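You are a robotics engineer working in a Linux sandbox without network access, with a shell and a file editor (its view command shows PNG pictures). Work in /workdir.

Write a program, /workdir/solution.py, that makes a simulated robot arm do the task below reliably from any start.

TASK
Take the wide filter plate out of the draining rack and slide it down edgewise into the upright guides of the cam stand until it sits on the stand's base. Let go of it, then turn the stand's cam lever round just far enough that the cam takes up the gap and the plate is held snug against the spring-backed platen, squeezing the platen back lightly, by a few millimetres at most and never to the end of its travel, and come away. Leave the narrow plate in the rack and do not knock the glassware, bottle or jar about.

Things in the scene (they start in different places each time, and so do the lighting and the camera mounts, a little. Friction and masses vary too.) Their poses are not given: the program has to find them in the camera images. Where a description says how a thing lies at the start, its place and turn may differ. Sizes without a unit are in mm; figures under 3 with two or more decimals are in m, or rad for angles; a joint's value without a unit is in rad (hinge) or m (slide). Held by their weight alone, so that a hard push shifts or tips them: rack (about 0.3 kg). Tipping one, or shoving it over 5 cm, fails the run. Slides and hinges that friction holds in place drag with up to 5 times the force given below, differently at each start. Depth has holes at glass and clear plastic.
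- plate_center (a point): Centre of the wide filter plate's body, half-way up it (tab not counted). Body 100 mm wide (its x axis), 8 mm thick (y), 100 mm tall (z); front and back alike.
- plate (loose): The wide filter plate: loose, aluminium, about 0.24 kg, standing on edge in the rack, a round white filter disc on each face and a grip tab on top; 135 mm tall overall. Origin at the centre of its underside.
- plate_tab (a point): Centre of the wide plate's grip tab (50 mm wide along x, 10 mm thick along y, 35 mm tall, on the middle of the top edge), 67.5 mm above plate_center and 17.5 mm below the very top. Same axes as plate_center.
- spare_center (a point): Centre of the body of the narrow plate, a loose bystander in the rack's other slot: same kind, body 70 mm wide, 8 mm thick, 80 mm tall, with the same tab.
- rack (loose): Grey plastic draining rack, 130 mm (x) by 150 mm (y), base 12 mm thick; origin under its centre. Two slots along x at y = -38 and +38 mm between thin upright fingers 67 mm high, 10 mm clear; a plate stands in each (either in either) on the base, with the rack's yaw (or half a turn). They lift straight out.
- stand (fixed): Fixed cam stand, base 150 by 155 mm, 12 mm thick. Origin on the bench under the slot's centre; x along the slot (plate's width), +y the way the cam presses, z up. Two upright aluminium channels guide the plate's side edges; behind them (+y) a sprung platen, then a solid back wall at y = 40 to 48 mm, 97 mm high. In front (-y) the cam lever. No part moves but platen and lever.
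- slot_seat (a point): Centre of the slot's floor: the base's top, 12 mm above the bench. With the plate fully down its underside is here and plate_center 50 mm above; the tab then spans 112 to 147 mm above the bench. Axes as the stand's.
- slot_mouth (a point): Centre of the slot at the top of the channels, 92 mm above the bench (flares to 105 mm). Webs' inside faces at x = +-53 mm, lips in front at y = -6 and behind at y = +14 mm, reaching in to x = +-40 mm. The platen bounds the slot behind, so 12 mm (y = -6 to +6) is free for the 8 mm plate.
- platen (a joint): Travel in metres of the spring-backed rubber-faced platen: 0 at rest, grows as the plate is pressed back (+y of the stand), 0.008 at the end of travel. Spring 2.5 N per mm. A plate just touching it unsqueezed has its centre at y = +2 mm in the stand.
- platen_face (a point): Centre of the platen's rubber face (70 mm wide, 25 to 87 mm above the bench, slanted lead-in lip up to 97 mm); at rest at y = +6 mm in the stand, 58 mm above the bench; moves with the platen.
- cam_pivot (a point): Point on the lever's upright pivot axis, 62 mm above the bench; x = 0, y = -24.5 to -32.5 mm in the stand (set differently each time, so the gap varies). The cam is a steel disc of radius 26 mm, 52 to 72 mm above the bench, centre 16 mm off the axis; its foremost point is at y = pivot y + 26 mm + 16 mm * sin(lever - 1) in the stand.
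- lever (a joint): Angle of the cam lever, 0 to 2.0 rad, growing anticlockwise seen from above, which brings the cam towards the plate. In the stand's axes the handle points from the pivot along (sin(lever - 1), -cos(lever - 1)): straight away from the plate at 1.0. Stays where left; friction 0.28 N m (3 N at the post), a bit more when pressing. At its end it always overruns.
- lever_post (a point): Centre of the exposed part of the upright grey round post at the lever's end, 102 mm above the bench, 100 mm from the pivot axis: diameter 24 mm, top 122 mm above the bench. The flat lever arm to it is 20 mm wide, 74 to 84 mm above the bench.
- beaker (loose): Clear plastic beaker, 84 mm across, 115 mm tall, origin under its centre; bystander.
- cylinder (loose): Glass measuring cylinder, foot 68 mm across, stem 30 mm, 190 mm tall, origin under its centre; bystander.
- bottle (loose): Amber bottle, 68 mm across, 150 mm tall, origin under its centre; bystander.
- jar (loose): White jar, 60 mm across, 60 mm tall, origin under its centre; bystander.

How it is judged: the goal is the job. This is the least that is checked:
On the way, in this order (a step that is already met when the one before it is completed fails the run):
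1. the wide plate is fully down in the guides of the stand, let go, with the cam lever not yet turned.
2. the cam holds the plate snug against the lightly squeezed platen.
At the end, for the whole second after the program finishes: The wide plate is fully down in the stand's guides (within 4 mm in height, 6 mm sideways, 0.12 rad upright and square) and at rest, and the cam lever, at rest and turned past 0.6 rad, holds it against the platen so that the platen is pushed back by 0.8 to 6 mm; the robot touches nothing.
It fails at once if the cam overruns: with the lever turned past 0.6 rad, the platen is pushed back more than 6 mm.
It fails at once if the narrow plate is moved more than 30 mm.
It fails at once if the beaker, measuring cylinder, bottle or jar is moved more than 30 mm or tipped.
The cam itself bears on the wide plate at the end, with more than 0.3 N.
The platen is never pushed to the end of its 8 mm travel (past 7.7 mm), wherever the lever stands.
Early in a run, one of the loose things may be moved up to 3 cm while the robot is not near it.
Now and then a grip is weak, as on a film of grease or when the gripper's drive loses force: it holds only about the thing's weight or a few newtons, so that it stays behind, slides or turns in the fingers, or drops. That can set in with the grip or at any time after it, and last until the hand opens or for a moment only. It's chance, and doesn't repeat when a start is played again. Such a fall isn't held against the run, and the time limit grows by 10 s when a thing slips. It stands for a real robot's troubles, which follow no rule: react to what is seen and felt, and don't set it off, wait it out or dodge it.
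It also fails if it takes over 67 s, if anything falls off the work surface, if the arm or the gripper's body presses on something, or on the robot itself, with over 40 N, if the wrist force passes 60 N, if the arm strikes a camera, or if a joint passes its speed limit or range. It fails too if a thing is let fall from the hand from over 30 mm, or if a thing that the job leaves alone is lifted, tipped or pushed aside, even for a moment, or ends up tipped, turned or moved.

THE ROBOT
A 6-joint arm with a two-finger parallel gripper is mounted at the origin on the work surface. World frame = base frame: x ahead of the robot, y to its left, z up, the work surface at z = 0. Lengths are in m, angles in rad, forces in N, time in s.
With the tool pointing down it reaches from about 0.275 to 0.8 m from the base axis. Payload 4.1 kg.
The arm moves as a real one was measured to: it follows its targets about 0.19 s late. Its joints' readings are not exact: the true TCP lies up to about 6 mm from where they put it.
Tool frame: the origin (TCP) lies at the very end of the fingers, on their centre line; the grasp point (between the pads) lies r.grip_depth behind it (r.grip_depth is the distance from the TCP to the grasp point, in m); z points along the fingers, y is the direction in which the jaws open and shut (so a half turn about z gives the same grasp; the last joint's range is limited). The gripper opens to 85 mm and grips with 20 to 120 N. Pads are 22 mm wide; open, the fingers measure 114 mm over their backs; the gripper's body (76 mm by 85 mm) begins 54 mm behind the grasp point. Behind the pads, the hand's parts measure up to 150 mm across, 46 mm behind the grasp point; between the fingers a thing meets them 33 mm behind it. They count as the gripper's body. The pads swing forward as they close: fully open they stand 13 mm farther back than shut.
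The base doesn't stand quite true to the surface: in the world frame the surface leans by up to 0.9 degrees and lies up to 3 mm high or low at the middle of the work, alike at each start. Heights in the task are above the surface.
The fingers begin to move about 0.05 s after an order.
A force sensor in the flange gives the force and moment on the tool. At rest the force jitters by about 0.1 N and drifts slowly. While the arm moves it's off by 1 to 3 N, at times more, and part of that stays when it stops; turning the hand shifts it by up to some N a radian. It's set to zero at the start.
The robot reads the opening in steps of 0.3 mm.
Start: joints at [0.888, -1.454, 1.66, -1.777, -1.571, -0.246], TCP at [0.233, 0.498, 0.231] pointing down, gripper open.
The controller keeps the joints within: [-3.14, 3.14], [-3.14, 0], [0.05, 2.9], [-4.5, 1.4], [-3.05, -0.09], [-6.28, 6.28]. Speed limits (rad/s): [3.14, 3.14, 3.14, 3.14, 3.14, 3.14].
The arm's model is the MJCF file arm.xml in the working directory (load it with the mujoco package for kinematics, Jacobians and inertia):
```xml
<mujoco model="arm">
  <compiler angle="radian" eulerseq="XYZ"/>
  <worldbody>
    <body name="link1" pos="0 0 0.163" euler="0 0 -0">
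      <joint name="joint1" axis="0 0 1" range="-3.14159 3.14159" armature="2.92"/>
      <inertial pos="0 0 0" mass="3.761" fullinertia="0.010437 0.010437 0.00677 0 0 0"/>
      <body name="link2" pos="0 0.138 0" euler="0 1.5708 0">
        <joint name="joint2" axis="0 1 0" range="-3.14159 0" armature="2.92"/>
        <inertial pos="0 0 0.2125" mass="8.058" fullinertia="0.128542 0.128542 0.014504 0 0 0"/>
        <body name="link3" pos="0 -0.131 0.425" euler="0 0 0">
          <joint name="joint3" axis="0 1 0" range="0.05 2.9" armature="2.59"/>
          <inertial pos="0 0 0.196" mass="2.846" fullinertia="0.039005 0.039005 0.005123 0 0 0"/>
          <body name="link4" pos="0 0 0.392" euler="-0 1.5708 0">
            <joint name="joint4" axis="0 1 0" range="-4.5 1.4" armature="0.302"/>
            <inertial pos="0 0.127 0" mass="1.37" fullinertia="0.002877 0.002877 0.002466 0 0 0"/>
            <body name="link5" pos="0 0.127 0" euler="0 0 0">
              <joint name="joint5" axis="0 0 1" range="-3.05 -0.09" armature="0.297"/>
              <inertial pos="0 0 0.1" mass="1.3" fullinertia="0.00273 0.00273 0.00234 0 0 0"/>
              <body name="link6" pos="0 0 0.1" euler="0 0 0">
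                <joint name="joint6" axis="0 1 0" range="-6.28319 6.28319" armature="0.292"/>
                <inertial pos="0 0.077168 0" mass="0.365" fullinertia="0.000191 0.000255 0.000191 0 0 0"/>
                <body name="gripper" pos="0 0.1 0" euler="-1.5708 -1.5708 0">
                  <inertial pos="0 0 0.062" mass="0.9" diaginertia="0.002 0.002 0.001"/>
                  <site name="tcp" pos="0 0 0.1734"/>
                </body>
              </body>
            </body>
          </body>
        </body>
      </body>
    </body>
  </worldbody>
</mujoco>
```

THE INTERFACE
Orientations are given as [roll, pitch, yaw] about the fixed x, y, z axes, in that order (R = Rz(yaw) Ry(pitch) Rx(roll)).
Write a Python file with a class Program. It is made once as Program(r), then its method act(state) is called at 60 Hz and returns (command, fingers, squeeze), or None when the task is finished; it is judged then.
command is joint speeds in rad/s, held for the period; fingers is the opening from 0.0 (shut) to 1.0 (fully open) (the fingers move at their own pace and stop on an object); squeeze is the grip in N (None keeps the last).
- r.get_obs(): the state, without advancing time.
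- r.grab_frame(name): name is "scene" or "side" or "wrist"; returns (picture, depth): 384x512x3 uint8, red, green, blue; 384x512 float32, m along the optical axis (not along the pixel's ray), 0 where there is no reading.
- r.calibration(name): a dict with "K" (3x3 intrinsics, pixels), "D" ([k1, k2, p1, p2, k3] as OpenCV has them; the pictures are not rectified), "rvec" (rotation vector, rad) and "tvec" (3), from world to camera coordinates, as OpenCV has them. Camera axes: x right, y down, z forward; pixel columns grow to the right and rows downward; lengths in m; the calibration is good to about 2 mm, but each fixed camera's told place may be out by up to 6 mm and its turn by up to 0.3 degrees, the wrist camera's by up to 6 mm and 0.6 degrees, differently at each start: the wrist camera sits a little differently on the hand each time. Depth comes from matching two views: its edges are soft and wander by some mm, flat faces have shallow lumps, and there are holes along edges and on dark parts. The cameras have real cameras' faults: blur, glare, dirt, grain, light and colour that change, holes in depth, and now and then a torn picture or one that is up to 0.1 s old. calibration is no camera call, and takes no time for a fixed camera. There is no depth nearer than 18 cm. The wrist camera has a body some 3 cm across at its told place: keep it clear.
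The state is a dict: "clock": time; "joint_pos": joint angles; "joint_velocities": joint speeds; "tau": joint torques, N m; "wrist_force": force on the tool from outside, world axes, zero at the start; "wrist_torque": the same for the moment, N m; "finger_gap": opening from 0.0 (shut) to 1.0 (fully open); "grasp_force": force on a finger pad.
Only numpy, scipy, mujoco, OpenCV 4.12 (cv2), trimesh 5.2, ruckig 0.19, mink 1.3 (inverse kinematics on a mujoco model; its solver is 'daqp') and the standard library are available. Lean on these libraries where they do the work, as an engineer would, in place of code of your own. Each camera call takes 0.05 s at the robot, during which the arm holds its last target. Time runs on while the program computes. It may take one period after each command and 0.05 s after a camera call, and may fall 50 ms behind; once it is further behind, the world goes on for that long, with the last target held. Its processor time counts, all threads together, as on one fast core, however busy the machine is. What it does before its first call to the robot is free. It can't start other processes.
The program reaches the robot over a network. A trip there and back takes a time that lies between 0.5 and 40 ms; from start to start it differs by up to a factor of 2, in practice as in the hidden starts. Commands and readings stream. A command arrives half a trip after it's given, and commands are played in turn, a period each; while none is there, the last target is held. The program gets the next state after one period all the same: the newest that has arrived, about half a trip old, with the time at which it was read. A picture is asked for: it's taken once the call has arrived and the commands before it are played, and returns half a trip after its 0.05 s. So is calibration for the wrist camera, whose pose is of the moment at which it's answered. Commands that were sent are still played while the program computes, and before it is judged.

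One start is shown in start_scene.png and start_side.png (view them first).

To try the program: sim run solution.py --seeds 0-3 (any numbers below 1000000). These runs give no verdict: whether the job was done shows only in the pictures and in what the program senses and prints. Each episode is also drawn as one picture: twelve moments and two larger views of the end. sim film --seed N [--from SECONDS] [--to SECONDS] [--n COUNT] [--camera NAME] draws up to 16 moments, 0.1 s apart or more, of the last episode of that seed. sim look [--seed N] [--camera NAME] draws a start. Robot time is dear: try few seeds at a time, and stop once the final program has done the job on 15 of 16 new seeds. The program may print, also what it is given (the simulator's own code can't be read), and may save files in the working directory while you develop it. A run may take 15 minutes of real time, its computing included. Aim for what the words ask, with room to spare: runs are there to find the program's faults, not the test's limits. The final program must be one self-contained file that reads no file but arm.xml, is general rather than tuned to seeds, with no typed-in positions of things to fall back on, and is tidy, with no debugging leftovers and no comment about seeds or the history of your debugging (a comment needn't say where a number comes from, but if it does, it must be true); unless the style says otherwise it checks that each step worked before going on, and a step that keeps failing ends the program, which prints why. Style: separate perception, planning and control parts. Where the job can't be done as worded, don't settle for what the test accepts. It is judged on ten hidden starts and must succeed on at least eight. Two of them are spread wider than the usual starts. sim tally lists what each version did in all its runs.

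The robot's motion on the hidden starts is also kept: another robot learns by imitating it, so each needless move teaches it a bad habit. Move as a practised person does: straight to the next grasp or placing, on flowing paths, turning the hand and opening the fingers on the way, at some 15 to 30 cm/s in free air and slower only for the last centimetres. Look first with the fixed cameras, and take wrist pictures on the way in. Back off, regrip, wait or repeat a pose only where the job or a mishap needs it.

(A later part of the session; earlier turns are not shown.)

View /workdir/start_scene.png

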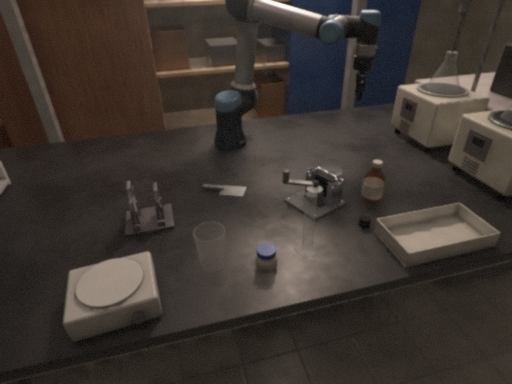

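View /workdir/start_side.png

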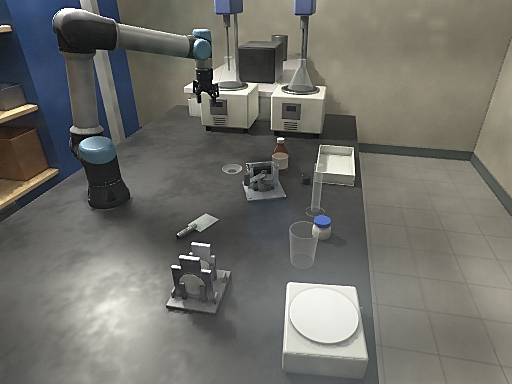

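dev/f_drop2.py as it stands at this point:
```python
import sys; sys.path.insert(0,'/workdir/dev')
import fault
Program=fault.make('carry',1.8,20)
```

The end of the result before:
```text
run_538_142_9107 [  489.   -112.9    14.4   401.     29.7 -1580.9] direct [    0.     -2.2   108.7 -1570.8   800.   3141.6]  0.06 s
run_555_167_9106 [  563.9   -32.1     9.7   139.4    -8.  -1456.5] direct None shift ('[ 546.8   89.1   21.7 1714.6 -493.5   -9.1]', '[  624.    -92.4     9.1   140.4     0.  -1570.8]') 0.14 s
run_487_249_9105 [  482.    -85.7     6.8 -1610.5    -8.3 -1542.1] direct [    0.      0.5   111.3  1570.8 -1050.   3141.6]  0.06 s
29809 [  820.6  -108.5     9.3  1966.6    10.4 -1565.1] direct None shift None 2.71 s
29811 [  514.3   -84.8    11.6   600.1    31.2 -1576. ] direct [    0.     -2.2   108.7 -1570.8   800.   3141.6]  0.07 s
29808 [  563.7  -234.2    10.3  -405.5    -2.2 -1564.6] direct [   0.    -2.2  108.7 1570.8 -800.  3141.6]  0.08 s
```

```bash
cd /workdir && sim run dev/f_drop2.py --seeds 19-21 2>&1 | tail -30
```

```text
seed 19: ran (34.05 s, 0.44 s of it while the program computed)
  peaks (forces smoothed over 0.04 s; joint_speed as a share of its limit): {'wrist_N': 20.35, 'joint_speed': 0.69}
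  printed:
    fault at 7.4167 [ 0.407 -0.13   0.26 ]
    Recovering: the plate has slipped out of the fingers
    Recovering: the plate caught on the guides
    Recovering: the plate caught on the guides
    Recovering: the plate caught on the guides
    Stopped: the plate keeps catching on the guides
    run_485_250_13111 0.0:look_round 0.5:take_from_rack/home_in 4.4:take_from_rack 5.3:take_from_rack/grip 5.6:carry 7.9:recover 8.6:recover/look_at 10.4:recover/inspect_stand/look_at 12.5:recover/take_fallen/pick_up 18.7:recover/take_fallen/pick_up/grip 18.9:carry 24.0:insert 25.5:carry 27.5:insert 29.0:carry 30.9:insert
seed 20: ran (49.53 s, 0.69 s of it while the program computed)
  peaks (forces smoothed over 0.04 s; joint_speed as a share of its limit): {'wrist_N': 39.55, 'joint_speed': 0.76}
  printed:
    fault at 7.725 [ 0.522 -0.207  0.257]
    Recovering: the plate has slipped out of the fingers
    Done: the plate is clamped, the platen pushed back by about 2.8 mm.
    run_536_140_13113 0.0:look_round 0.4:take_from_rack/home_in 4.7:take_from_rack 5.6:take_from_rack/grip 5.9:carry 8.2:recover 8.9:recover/look_at 10.3:recover/inspect_stand/look_at 11.9:recover/take_fallen/pick_up 18.1:recover/take_fallen/pick_up/grip 18.3:recover/take_fallen/lay_down 23.2:recover/take_fallen/pick_up 29.9:recover/take_fallen/pick_up/grip 30.1:carry 34.9:insert 39.3:let_go 39.4:let_go/inspect_stand/look_at 41.9:turn_lever 46.4:come_away
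seed 21: ran (13.83 s, 0.62 s of it while the program computed)
  peaks (forces smoothed over 0.04 s; joint_speed as a share of its limit): {'wrist_N': 5.25, 'joint_speed': 0.25}
  printed:
    fault at 7.7083 [ 0.562 -0.099  0.26 ]
    Recovering: the plate has slipped out of the fingers
    Stopped: the fallen plate's tab cannot be reached
    run_555_168_13114 0.0:look_round 0.7:take_from_rack/home_in 4.7:take_from_rack 5.6:take_from_rack/grip 5.9:carry 8.2:recover 8.8:recover/look_at 10.6:recover/inspect_stand/look_at
seed 19 drawn, picture: /workdir/pics/film_43_19.png
seed 20 drawn, picture: /workdir/pics/film_43_20.png
seed 21 drawn, picture: /workdir/pics/film_43_21.png
3 run
```

View /workdir/pics/film_43_19.png

View /workdir/pics/film_43_21.png

```bash
cd /workdir && cat dev/show.py; python dev/show.py run_485_250_13111 18.5 26 6 | tail -90
```

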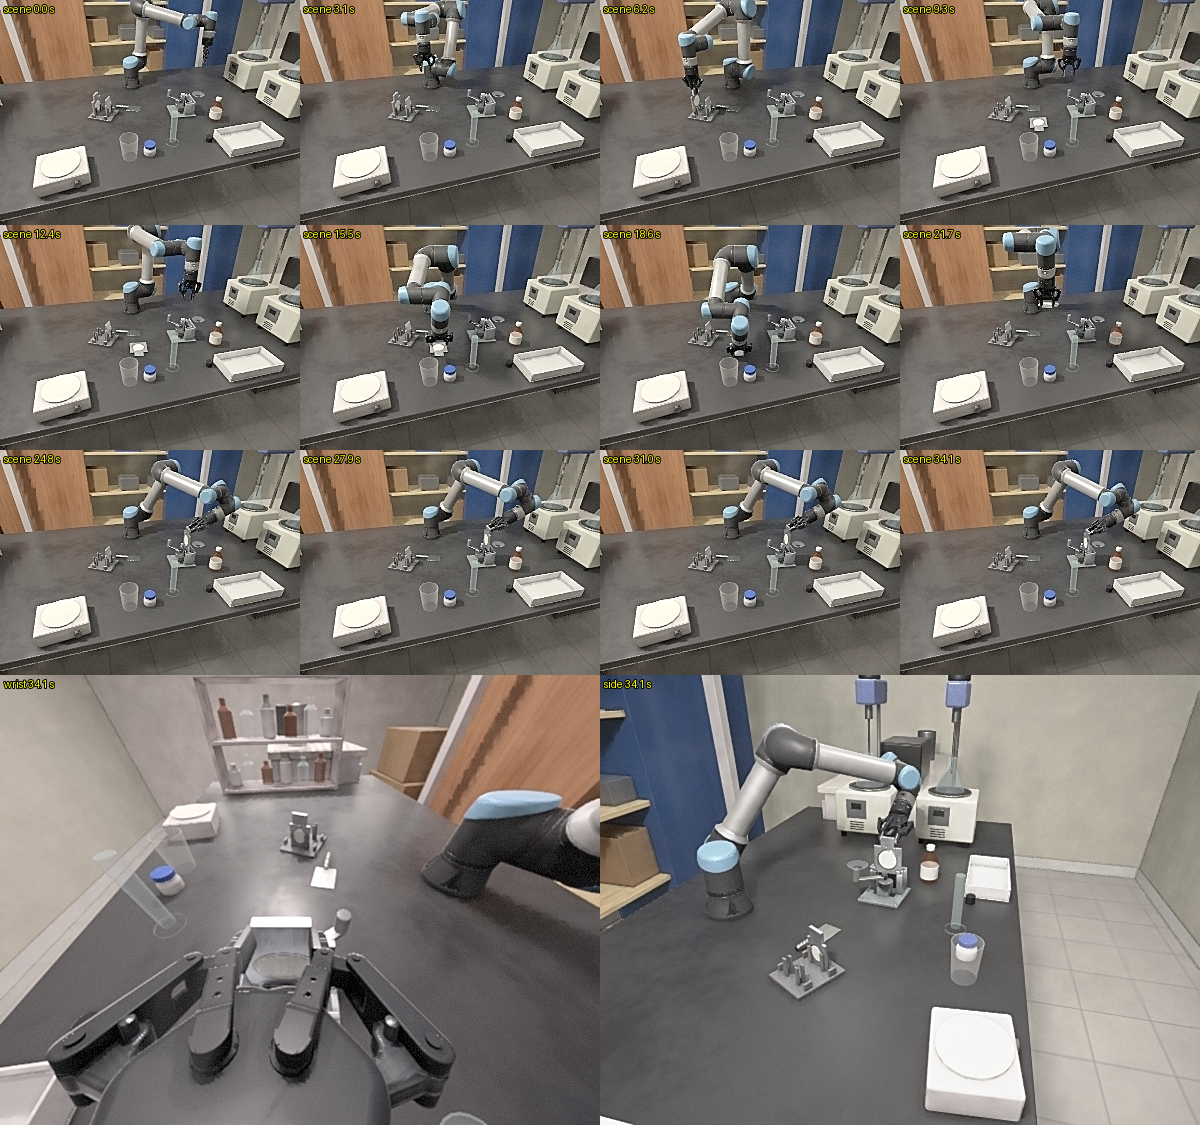

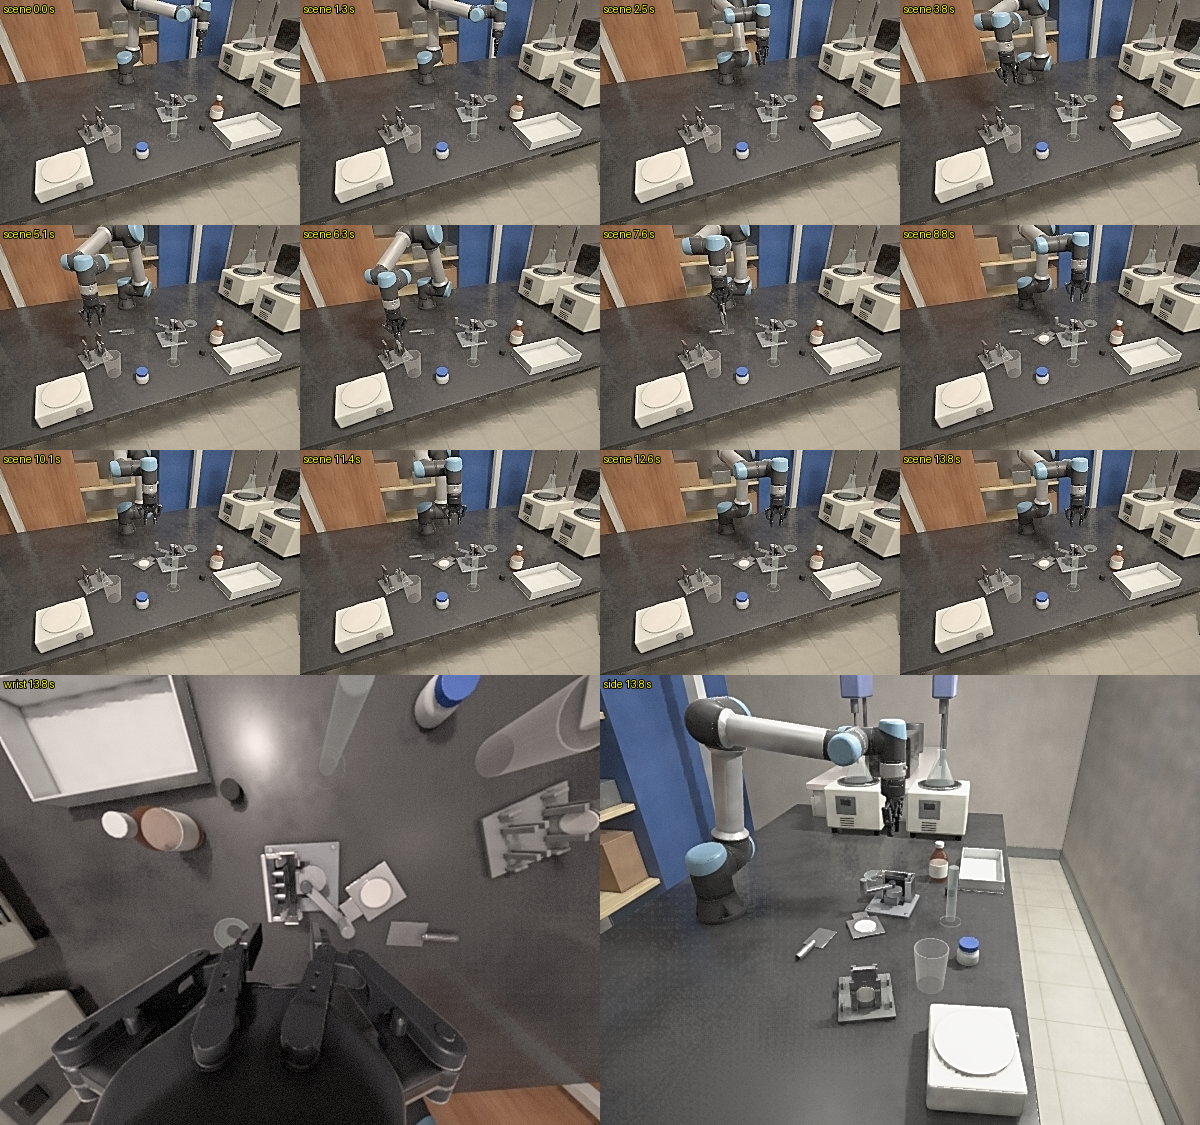

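```text
import sys; sys.path.insert(0,'/workdir')
import pickle,glob,numpy as np,solution as S,cv2
from u import col
np.set_printoptions(precision=1,suppress=True,linewidth=220)
def load(n): return pickle.load(open(sorted(glob.glob(f'data/*{n}*'))[-1],'rb'))
def fmt(x):
    if isinstance(x,np.ndarray) and x.shape==(4,4): return str(S.coordinates(x)*1e3)
    if isinstance(x,(tuple,list)): return '('+', '.join(fmt(y) for y in x)+')'
    if isinstance(x,float): return '%.1f'%(x*1e3)
    return str(x)
def calls(d):
    for t,n,a,k,o,c in d['calls']:
        v=[x for x in a if isinstance(x,tuple) and isinstance(x[0],str)]
        print('%.2f'%t,n,'drift %.1f %.1f'%(v[0][3]*1e3,v[0][4]*1e3) if v else '',fmt(o),'cpu %.3f'%c)
def trace(d,t0,t1,k=3):
    A=S.Arm();A.scratch.bench=d['bench'];A.hand_pose=lambda q:A.scratch.at(q).frame()
    for st,ph,q,op,F in d['log'][::k]:
        if t0<=st['clock']<=t1:
            p=S.coordinates(A.hand_pose(st['joint_pos']));c=S.coordinates(A.hand_pose(q))
            print('%.2f'%st['clock'],ph[-14:],p[:4]*1e3,(c-p)[:3]*1e3,'F',st['wrist_force'],'M',st['wrist_torque']*10,'gap %.1f g %.0f'%(st['finger_gap']*85,st['grasp_force']))
def frames(d,out='pics/a.png'):
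    ims=[np.vstack([f[0][...,::-1],col(f[1],.15,.45,f[1]>0)]) for n,f,a,b in d['frames'] if n=='wrist'][1:9];ims+=[ims[0]*0]*(-len(ims)%4)
    cv2.imwrite(out,np.vstack([np.hstack(ims[i:i+4]) for i in range(0,len(ims),4)]))
if __name__=='__main__':
    d=load(sys.argv[1]);calls(d);frames(d)
    if len(sys.argv)>2: trace(d,*map(float,sys.argv[2:4]),*map(int,sys.argv[4:]))
0.00 calibrate_wrist  True cpu 0.087
0.00 survey  ([ 390. -255.    0. 2618.    0.    0.], [ 475.   255.     0.  -130.9    0.     0. ]) cpu 0.483
3.73 find_rack drift 23.8 0.1 ([ 396.9 -253.4    2.8 2629.2   15.4    6.7], [ 378.5 -286.1   15.1 2636.7   15.3    6.8]) cpu 0.024
4.28 find_rack drift 1.8 6.3 ([ 397.1 -259.8    3.  2628.1   15.     6.7], [ 378.6 -293.    15.2 2629.8   15.     6.8]) cpu 0.032
8.57 find_change  [ 0.6 -0.1] cpu 0.134
10.51 find_loose_plate drift 1.0 0.0 [  491.5   -60.5     6.4 -1720.7    -7.4 -1539.2] cpu 0.084
12.61 find_stand drift 1.2 0.0 (([ 487.3  249.9    2.8 -108.8  -17.5   -0.5], -26.5, 42.4), None) cpu 0.036
18.56 fallen/pick_up [ 598.   -76.6    3.5 -153.9] [ 1.4 -0.2  2. ] F [ 0.4 -1.  -0.9] M [-1.2 -8.   0.1] gap 65.9 g 0
18.66 n/pick_up/grip [ 598.9  -76.8    4.7 -153.9] [ 0.5 -0.1  0.8] F [ 0.6 -0.7 -1.1] M [-1.2 -7.9  0.1] gap 65.9 g 0
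18.76 n/pick_up/grip [ 599.2  -76.8    5.2 -153.9] [ 0.2 -0.   0.3] F [ 0.4 -0.5 -1.1] M [-1.2 -7.9  0.1] gap 64.7 g 0
18.86 n/pick_up/grip [ 599.3  -76.8    5.4 -153.9] [ 0.1 -0.1  0.1] F [ 0.2 -2.7 -1. ] M [-4.1 -7.5  1.7] gap 50.6 g 0
18.96 carry [ 599.6  -76.9    6.  -154. ] [-0.3  0.1 -0.1] F [ 1.2 -0.1  6.1] M [ 0.8 -0.3 -0.6] gap 46.3 g 101
19.06 carry [ 599.6  -76.9    6.1 -154. ] [-0.2  0.1  4.5] F [ 1.2 -0.5  5.1] M [ 0.3 -1.3 -0.5] gap 46.3 g 101
19.16 carry [ 599.4  -76.8    6.7 -153.9] [-0.  -0.  14.1] F [ 0.2 -1.  -3.9] M [ -2.1 -11.1   0.3] gap 46.3 g 102
19.26 carry [ 599.3  -76.8   10.8 -153.9] [ 0.1 -0.1 22.1] F [ 1.5 -0.2 -5.3] M [ -2.2 -14.4   0.1] gap 46.3 g 103
19.36 carry [ 599.3  -76.8   19.1 -153.9] [ 0.1 -0.  25.7] F [-0.3  0.  -4.6] M [ -2.1 -13.6   0.1] gap 46.3 g 103
19.46 carry [ 599.4  -76.8   29.7 -153.9] [-0.  -0.  27.1] F [ 0.6 -0.8 -3.4] M [ -2.  -13.2   0.2] gap 46.3 g 103
19.56 carry [ 599.5  -76.8   41.2 -153.9] [-0.1 -0.  27.6] F [ 2.2  0.1 -4.8] M [ -2.  -13.2   0.1] gap 46.3 g 103
19.66 carry [ 599.5  -76.8   53.  -153.9] [-0.1  0.  27.8] F [ 0.5 -0.5 -5.1] M [ -2.1 -13.2   0.1] gap 46.3 g 103
19.76 carry [ 599.5  -76.8   64.9 -153.9] [-0.1  0.  27.9] F [ 0.7 -0.9 -3.6] M [ -2.  -13.1   0.2] gap 46.3 g 103
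19.86 carry [ 599.5  -76.8   76.9 -153.9] [-0.1  0.  27.9] F [ 1.2 -1.6 -3.5] M [ -2.  -13.1   0.1] gap 46.3 g 103
19.96 carry [ 599.5  -76.8   88.9 -153.9] [-0.2  0.  27.9] F [ 0.6 -0.4 -4.2] M [ -2.  -13.2   0.1] gap 46.3 g 103
20.06 carry [ 599.5  -76.8  100.9 -153.9] [-0.2  0.  27.9] F [ 0.3 -1.  -4. ] M [ -2.1 -13.2   0.1] gap 46.3 g 103
20.16 carry [ 599.6  -76.9  112.9 -153.9] [-0.2  0.  27.9] F [ 1.7 -0.6 -4.1] M [ -2.  -13.1   0.1] gap 46.3 g 103
20.26 carry [ 599.6  -76.9  124.9 -153.9] [-0.2  0.  27.9] F [ 0.8 -0.9 -4.6] M [ -1.9 -13.2   0.2] gap 46.3 g 103
20.36 carry [ 599.6  -76.9  136.9 -153.9] [-0.2  0.  27.9] F [-0.   0.5 -3.6] M [ -2.1 -13.2   0.1] gap 46.3 g 103
20.46 carry [ 599.6  -76.9  148.9 -153.9] [-0.2  0.  27.9] F [ 0.8 -0.4 -3.9] M [ -2.  -13.1   0.2] gap 46.3 g 103
20.56 carry [ 599.6  -76.8  160.9 -153.9] [-0.2  0.  27.9] F [ 0.5  0.6 -4.9] M [ -2.  -13.1   0.1] gap 46.3 g 103
20.66 carry [ 599.6  -76.9  172.9 -153.9] [-0.2  0.  27.9] F [-0.9  0.6 -4.2] M [ -2.  -13.1   0. ] gap 46.3 g 103
20.76 carry [ 599.6  -76.9  184.9 -153.9] [-0.2  0.  27.9] F [ 0.2 -0.9 -4.7] M [ -2.  -13.1   0.1] gap 46.3 g 103
20.86 carry [ 599.6  -76.9  196.9 -153.9] [-0.2  0.1 27.9] F [-0.4  0.4 -3.9] M [ -2.  -13.    0.1] gap 46.3 g 103
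20.96 carry [ 599.6  -76.9  208.9 -153.9] [-0.2  0.  27.9] F [ 0.6 -1.2 -4.1] M [ -1.9 -13.1   0.2] gap 46.3 g 103
21.06 carry [ 599.6  -76.9  220.9 -153.9] [-0.3  0.1 27.9] F [ 1.2 -1.2 -3.6] M [ -2.  -13.1   0. ] gap 46.3 g 103
21.16 carry [ 599.6  -76.9  232.9 -153.9] [-1.   2.3 27.9] F [ 1.  -0.6 -4. ] M [ -2.1 -13.2   0.1] gap 46.3 g 103
21.26 carry [ 599.5  -76.5  244.9 -155.7] [-3.7  9.8 27.9] F [ 0.5 -0.5 -4.8] M [ -2.4 -13.4   0.4] gap 46.3 g 103
21.36 carry [ 598.7  -73.9  256.7 -166.7] [-8.1 22.1 25.9] F [ 1.2 -3.1 -4.4] M [ -3.1 -13.5   0.6] gap 46.3 g 103
21.46 carry [ 596.3  -66.8  268.2 -197.2] [-13.3  36.6  18.5] F [ 1.3 -2.9 -5.5] M [ -3.6 -12.8   0.8] gap 46.3 g 103
21.56 carry [ 592.   -53.7  277.8 -253. ] [-18.   49.2   9.3] F [ 0.3 -2.7 -3.2] M [ -4.  -11.2   1. ] gap 46.3 g 103
21.66 carry [ 585.7  -34.6  283.5 -331. ] [-20.9  56.5   3.5] F [ 4.3 -2.3 -2.7] M [-4.  -9.1  0.6] gap 46.3 g 103
21.76 carry [ 577.8  -11.1  286.  -421.1] [-22.3  59.5   1. ] F [-0.5 -1.9 -3.7] M [-3.3 -6.7  0.2] gap 46.3 g 103
21.86 carry [ 569.    14.4  286.9 -515.9] [-22.7  60.4   0.2] F [ 2.2 -4.4 -4.2] M [-2.6 -4.4  0.1] gap 46.3 g 103
21.96 carry [ 559.8   40.6  286.9 -612.3] [-22.7  60.6   0.2] F [ 0.5 -4.6 -1.6] M [-1.4 -2.1  0.1] gap 46.3 g 103
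22.06 carry [ 550.3   67.1  286.6 -709.3] [-22.5  60.6   0.5] F [-0.5 -2.3 -1.4] M [ 0.  -0.1 -0. ] gap 46.3 g 103
22.16 carry [ 540.7   93.5  286.1 -807. ] [-22.1  60.6   1. ] F [ 2.3 -3.6 -3. ] M [ 1.8  1.7 -0.1] gap 46.3 g 103
22.26 carry [ 531.   119.8  285.6 -905.6] [-21.7  60.8   1.5] F [ 0.4  0.6 -3.1] M [ 4.   2.9 -0.2] gap 46.3 g 103
22.36 carry [  521.4   145.8   285.2 -1005.2] [-20.9  60.1   1.9] F [ 1.7 -2.8 -1.6] M [ 6.3  3.8 -0.3] gap 46.3 g 103
22.46 carry [  511.8   171.7   285.  -1105.4] [-18.7  55.1   2. ] F [ 0.1 -2.8 -2.4] M [ 8.8  4.3 -0.4] gap 46.3 g 103
22.56 carry [  502.8   196.4   285.  -1205.4] [-14.6  44.5   2.1] F [-0.3  2.  -2.9] M [11.8  4.4 -0.4] gap 46.3 g 103
22.66 carry [  495.3   217.4   285.1 -1304.4] [-9.6 30.5  1.9] F [-1.6  0.2 -1.6] M [14.6  3.9 -0.6] gap 46.3 g 103
22.76 carry [  490.    233.1   285.2 -1402.5] [-4.8 16.5  1.8] F [ 0.5  0.2 -3.3] M [16.9  3.  -0.8] gap 46.3 g 103
22.86 carry [  487.    242.7   285.3 -1496.7] [-1.9  7.   1.7] F [ 0.6 -0.2 -1.1] M [18.7  1.4 -0.7] gap 46.3 g 103
22.96 carry [  485.9   247.2   285.4 -1579. ] [-0.7  2.4  1.4] F [-0.   0.2 -1.7] M [20.  -0.2 -0.3] gap 46.3 g 103
23.06 carry [  485.6   249.    285.6 -1641. ] [-0.4  0.7 -2.4] F [ 0.4 -1.4 -2.4] M [20.5 -1.4 -0.1] gap 46.3 g 103
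23.16 carry [  485.5   249.5   285.1 -1679.3] [ -0.3   0.1 -10.7] F [ 0.6 -0.4 -1.8] M [20.2 -2.  -0.2] gap 46.3 g 103
23.26 carry [  485.3   249.7   282.  -1698.3] [ -0.2  -0.  -17.5] F [-0.4 -1.7 -0.9] M [20.  -2.1 -0.3] gap 46.3 g 103
23.36 carry [  485.3   249.7   275.2 -1705.7] [ -0.1  -0.1 -20.7] F [ 0.6 -0.4 -1. ] M [20.5 -2.3 -0.3] gap 46.3 g 103
23.46 carry [  485.2   249.8   266.5 -1708.4] [ -0.1  -0.1 -22. ] F [ 1.  -1.5 -1.1] M [20.7 -2.3 -0.3] gap 46.3 g 103
23.56 carry [  485.2   249.8   257.  -1709.4] [ -0.1  -0.1 -22.3] F [-0.  -1.4 -3.4] M [20.7 -2.2 -0.4] gap 46.3 g 103
23.66 carry [  485.2   249.8   247.2 -1709.7] [ -0.1  -0.1 -18.8] F [-0.4 -1.  -2.6] M [20.9 -2.4 -0.3] gap 46.3 g 103
23.76 carry [  485.2   249.8   238.  -1709.5] [ -0.   -0.1 -10.9] F [-0.2 -0.9 -1.4] M [21.5 -2.4 -0.3] gap 46.3 g 103
23.86 carry [  485.1   249.7   231.6 -1709.2] [ 0.  -0.  -4.5] F [-0.3 -1.4 -3. ] M [21.7 -2.5 -0.4] gap 46.3 g 103
23.96 carry [  485.1   249.7   228.6 -1709.5] [ 0.  -0.  -1.5] F [-0.3 -1.5 -2.3] M [21.3 -2.4 -0.4] gap 46.3 g 103
24.06 insert [  485.1   249.7   227.5 -1709.6] [ 0.1 -0.  -0.5] F [-0.2 -0.9 -2.4] M [21.  -2.4 -0.3] gap 46.3 g 103
24.16 insert [  485.1   249.7   227.1 -1709.9] [ 0.1 -0.  -1.6] F [-0.  -0.6 -2.3] M [20.9 -2.4 -0.3] gap 46.3 g 103
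24.26 insert [  485.1   249.7   226.6 -1710. ] [ 0.  -0.  -2.9] F [-0.4 -0.8 -2. ] M [20.7 -2.3 -0.3] gap 46.3 g 103
24.36 insert [  485.1   249.7   225.4 -1710. ] [ 0.  -0.  -3.5] F [-0.  -1.  -2.5] M [20.8 -2.4 -0.4] gap 46.3 g 103
24.46 insert [  485.1   249.7   223.8 -1709.9] [ 0.1 -0.  -3.8] F [-0.1 -1.  -2.3] M [20.8 -2.3 -0.4] gap 46.3 g 103
24.56 insert [  485.1   249.7   222.1 -1709.9] [ 0.  -0.  -3.9] F [ 0.3 -1.  -2.2] M [20.9 -2.4 -0.4] gap 46.3 g 103
24.66 insert [  485.1   249.7   220.4 -1709.9] [ 0.1 -0.  -3.9] F [ 0.4 -1.  -2.5] M [20.8 -2.4 -0.4] gap 46.3 g 103
24.76 insert [  485.1   249.7   218.6 -1709.8] [ 0.1 -0.  -3.9] F [ 0.  -1.2 -2.2] M [20.9 -2.3 -0.4] gap 46.3 g 103
24.86 insert [  485.1   249.7   216.8 -1709.9] [ 0.1 -0.  -3.9] F [-0.2 -1.  -2. ] M [20.9 -2.2 -0.3] gap 46.3 g 103
24.96 insert [  485.1   249.7   215.  -1709.9] [ 0.1 -0.  -3.9] F [-0.5 -0.9 -1.8] M [20.9 -2.3 -0.3] gap 46.3 g 103
25.06 insert [  485.1   249.7   213.2 -1709.9] [ 0.1 -0.  -3.9] F [-0.8 -0.5 -1.4] M [20.9 -2.3 -0.3] gap 46.3 g 103
25.16 insert [  485.    249.7   211.4 -1709.5] [ 0.1 -0.  -3.9] F [-1.6 -0.8 -0.6] M [18.5  1.3 -4.1] gap 46.3 g 103
25.26 insert [  484.8   249.7   209.7 -1708.4] [ 0.3 -0.  -4. ] F [-4.4 -0.1  1.1] M [ 14.    7.9 -10.9] gap 46.3 g 103
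25.36 insert [  484.5   249.8   208.  -1707.2] [ 0.2  0.  -4.1] F [-7.8 -0.2  3.8] M [  9.5  14.8 -18.1] gap 46.3 g 103
25.46 insert [  484.1   249.8   206.2 -1706. ] [-0.1  0.1 -4.2] F [-10.7   0.4   5.4] M [  5.5  20.7 -24.3] gap 46.3 g 103
25.56 carry [  483.7   249.8   205.  -1706. ] [0.1 0.1 1.2] F [-13.5   0.9  18.6] M [-24.   25.5 -31.6] gap 46.3 g 104
25.66 carry [  483.4   249.9   205.1 -1707. ] [ 0.5 -0.   5.7] F [-8.9  0.4  7.4] M [  0.9  16.2 -20.3] gap 46.3 g 103
25.76 carry [  483.3   250.    206.1 -1707. ] [ 0.6 -0.1 15. ] F [-5.4 -0.7 -2.6] M [ 22.    9.6 -13.2] gap 46.3 g 103
25.86 carry [  483.7   249.9   210.7 -1708.9] [ 0.1 -0.1 22.3] F [-0.1 -1.2 -3. ] M [21.7 -2.6 -0.1] gap 46.3 g 103
25.96 carry [  483.8   249.9   219.2 -1709.3] [ 0.  -0.1 25.8] F [-1.5 -0.7 -2.9] M [21.2 -2.3 -0.4] gap 46.3 g 103
```

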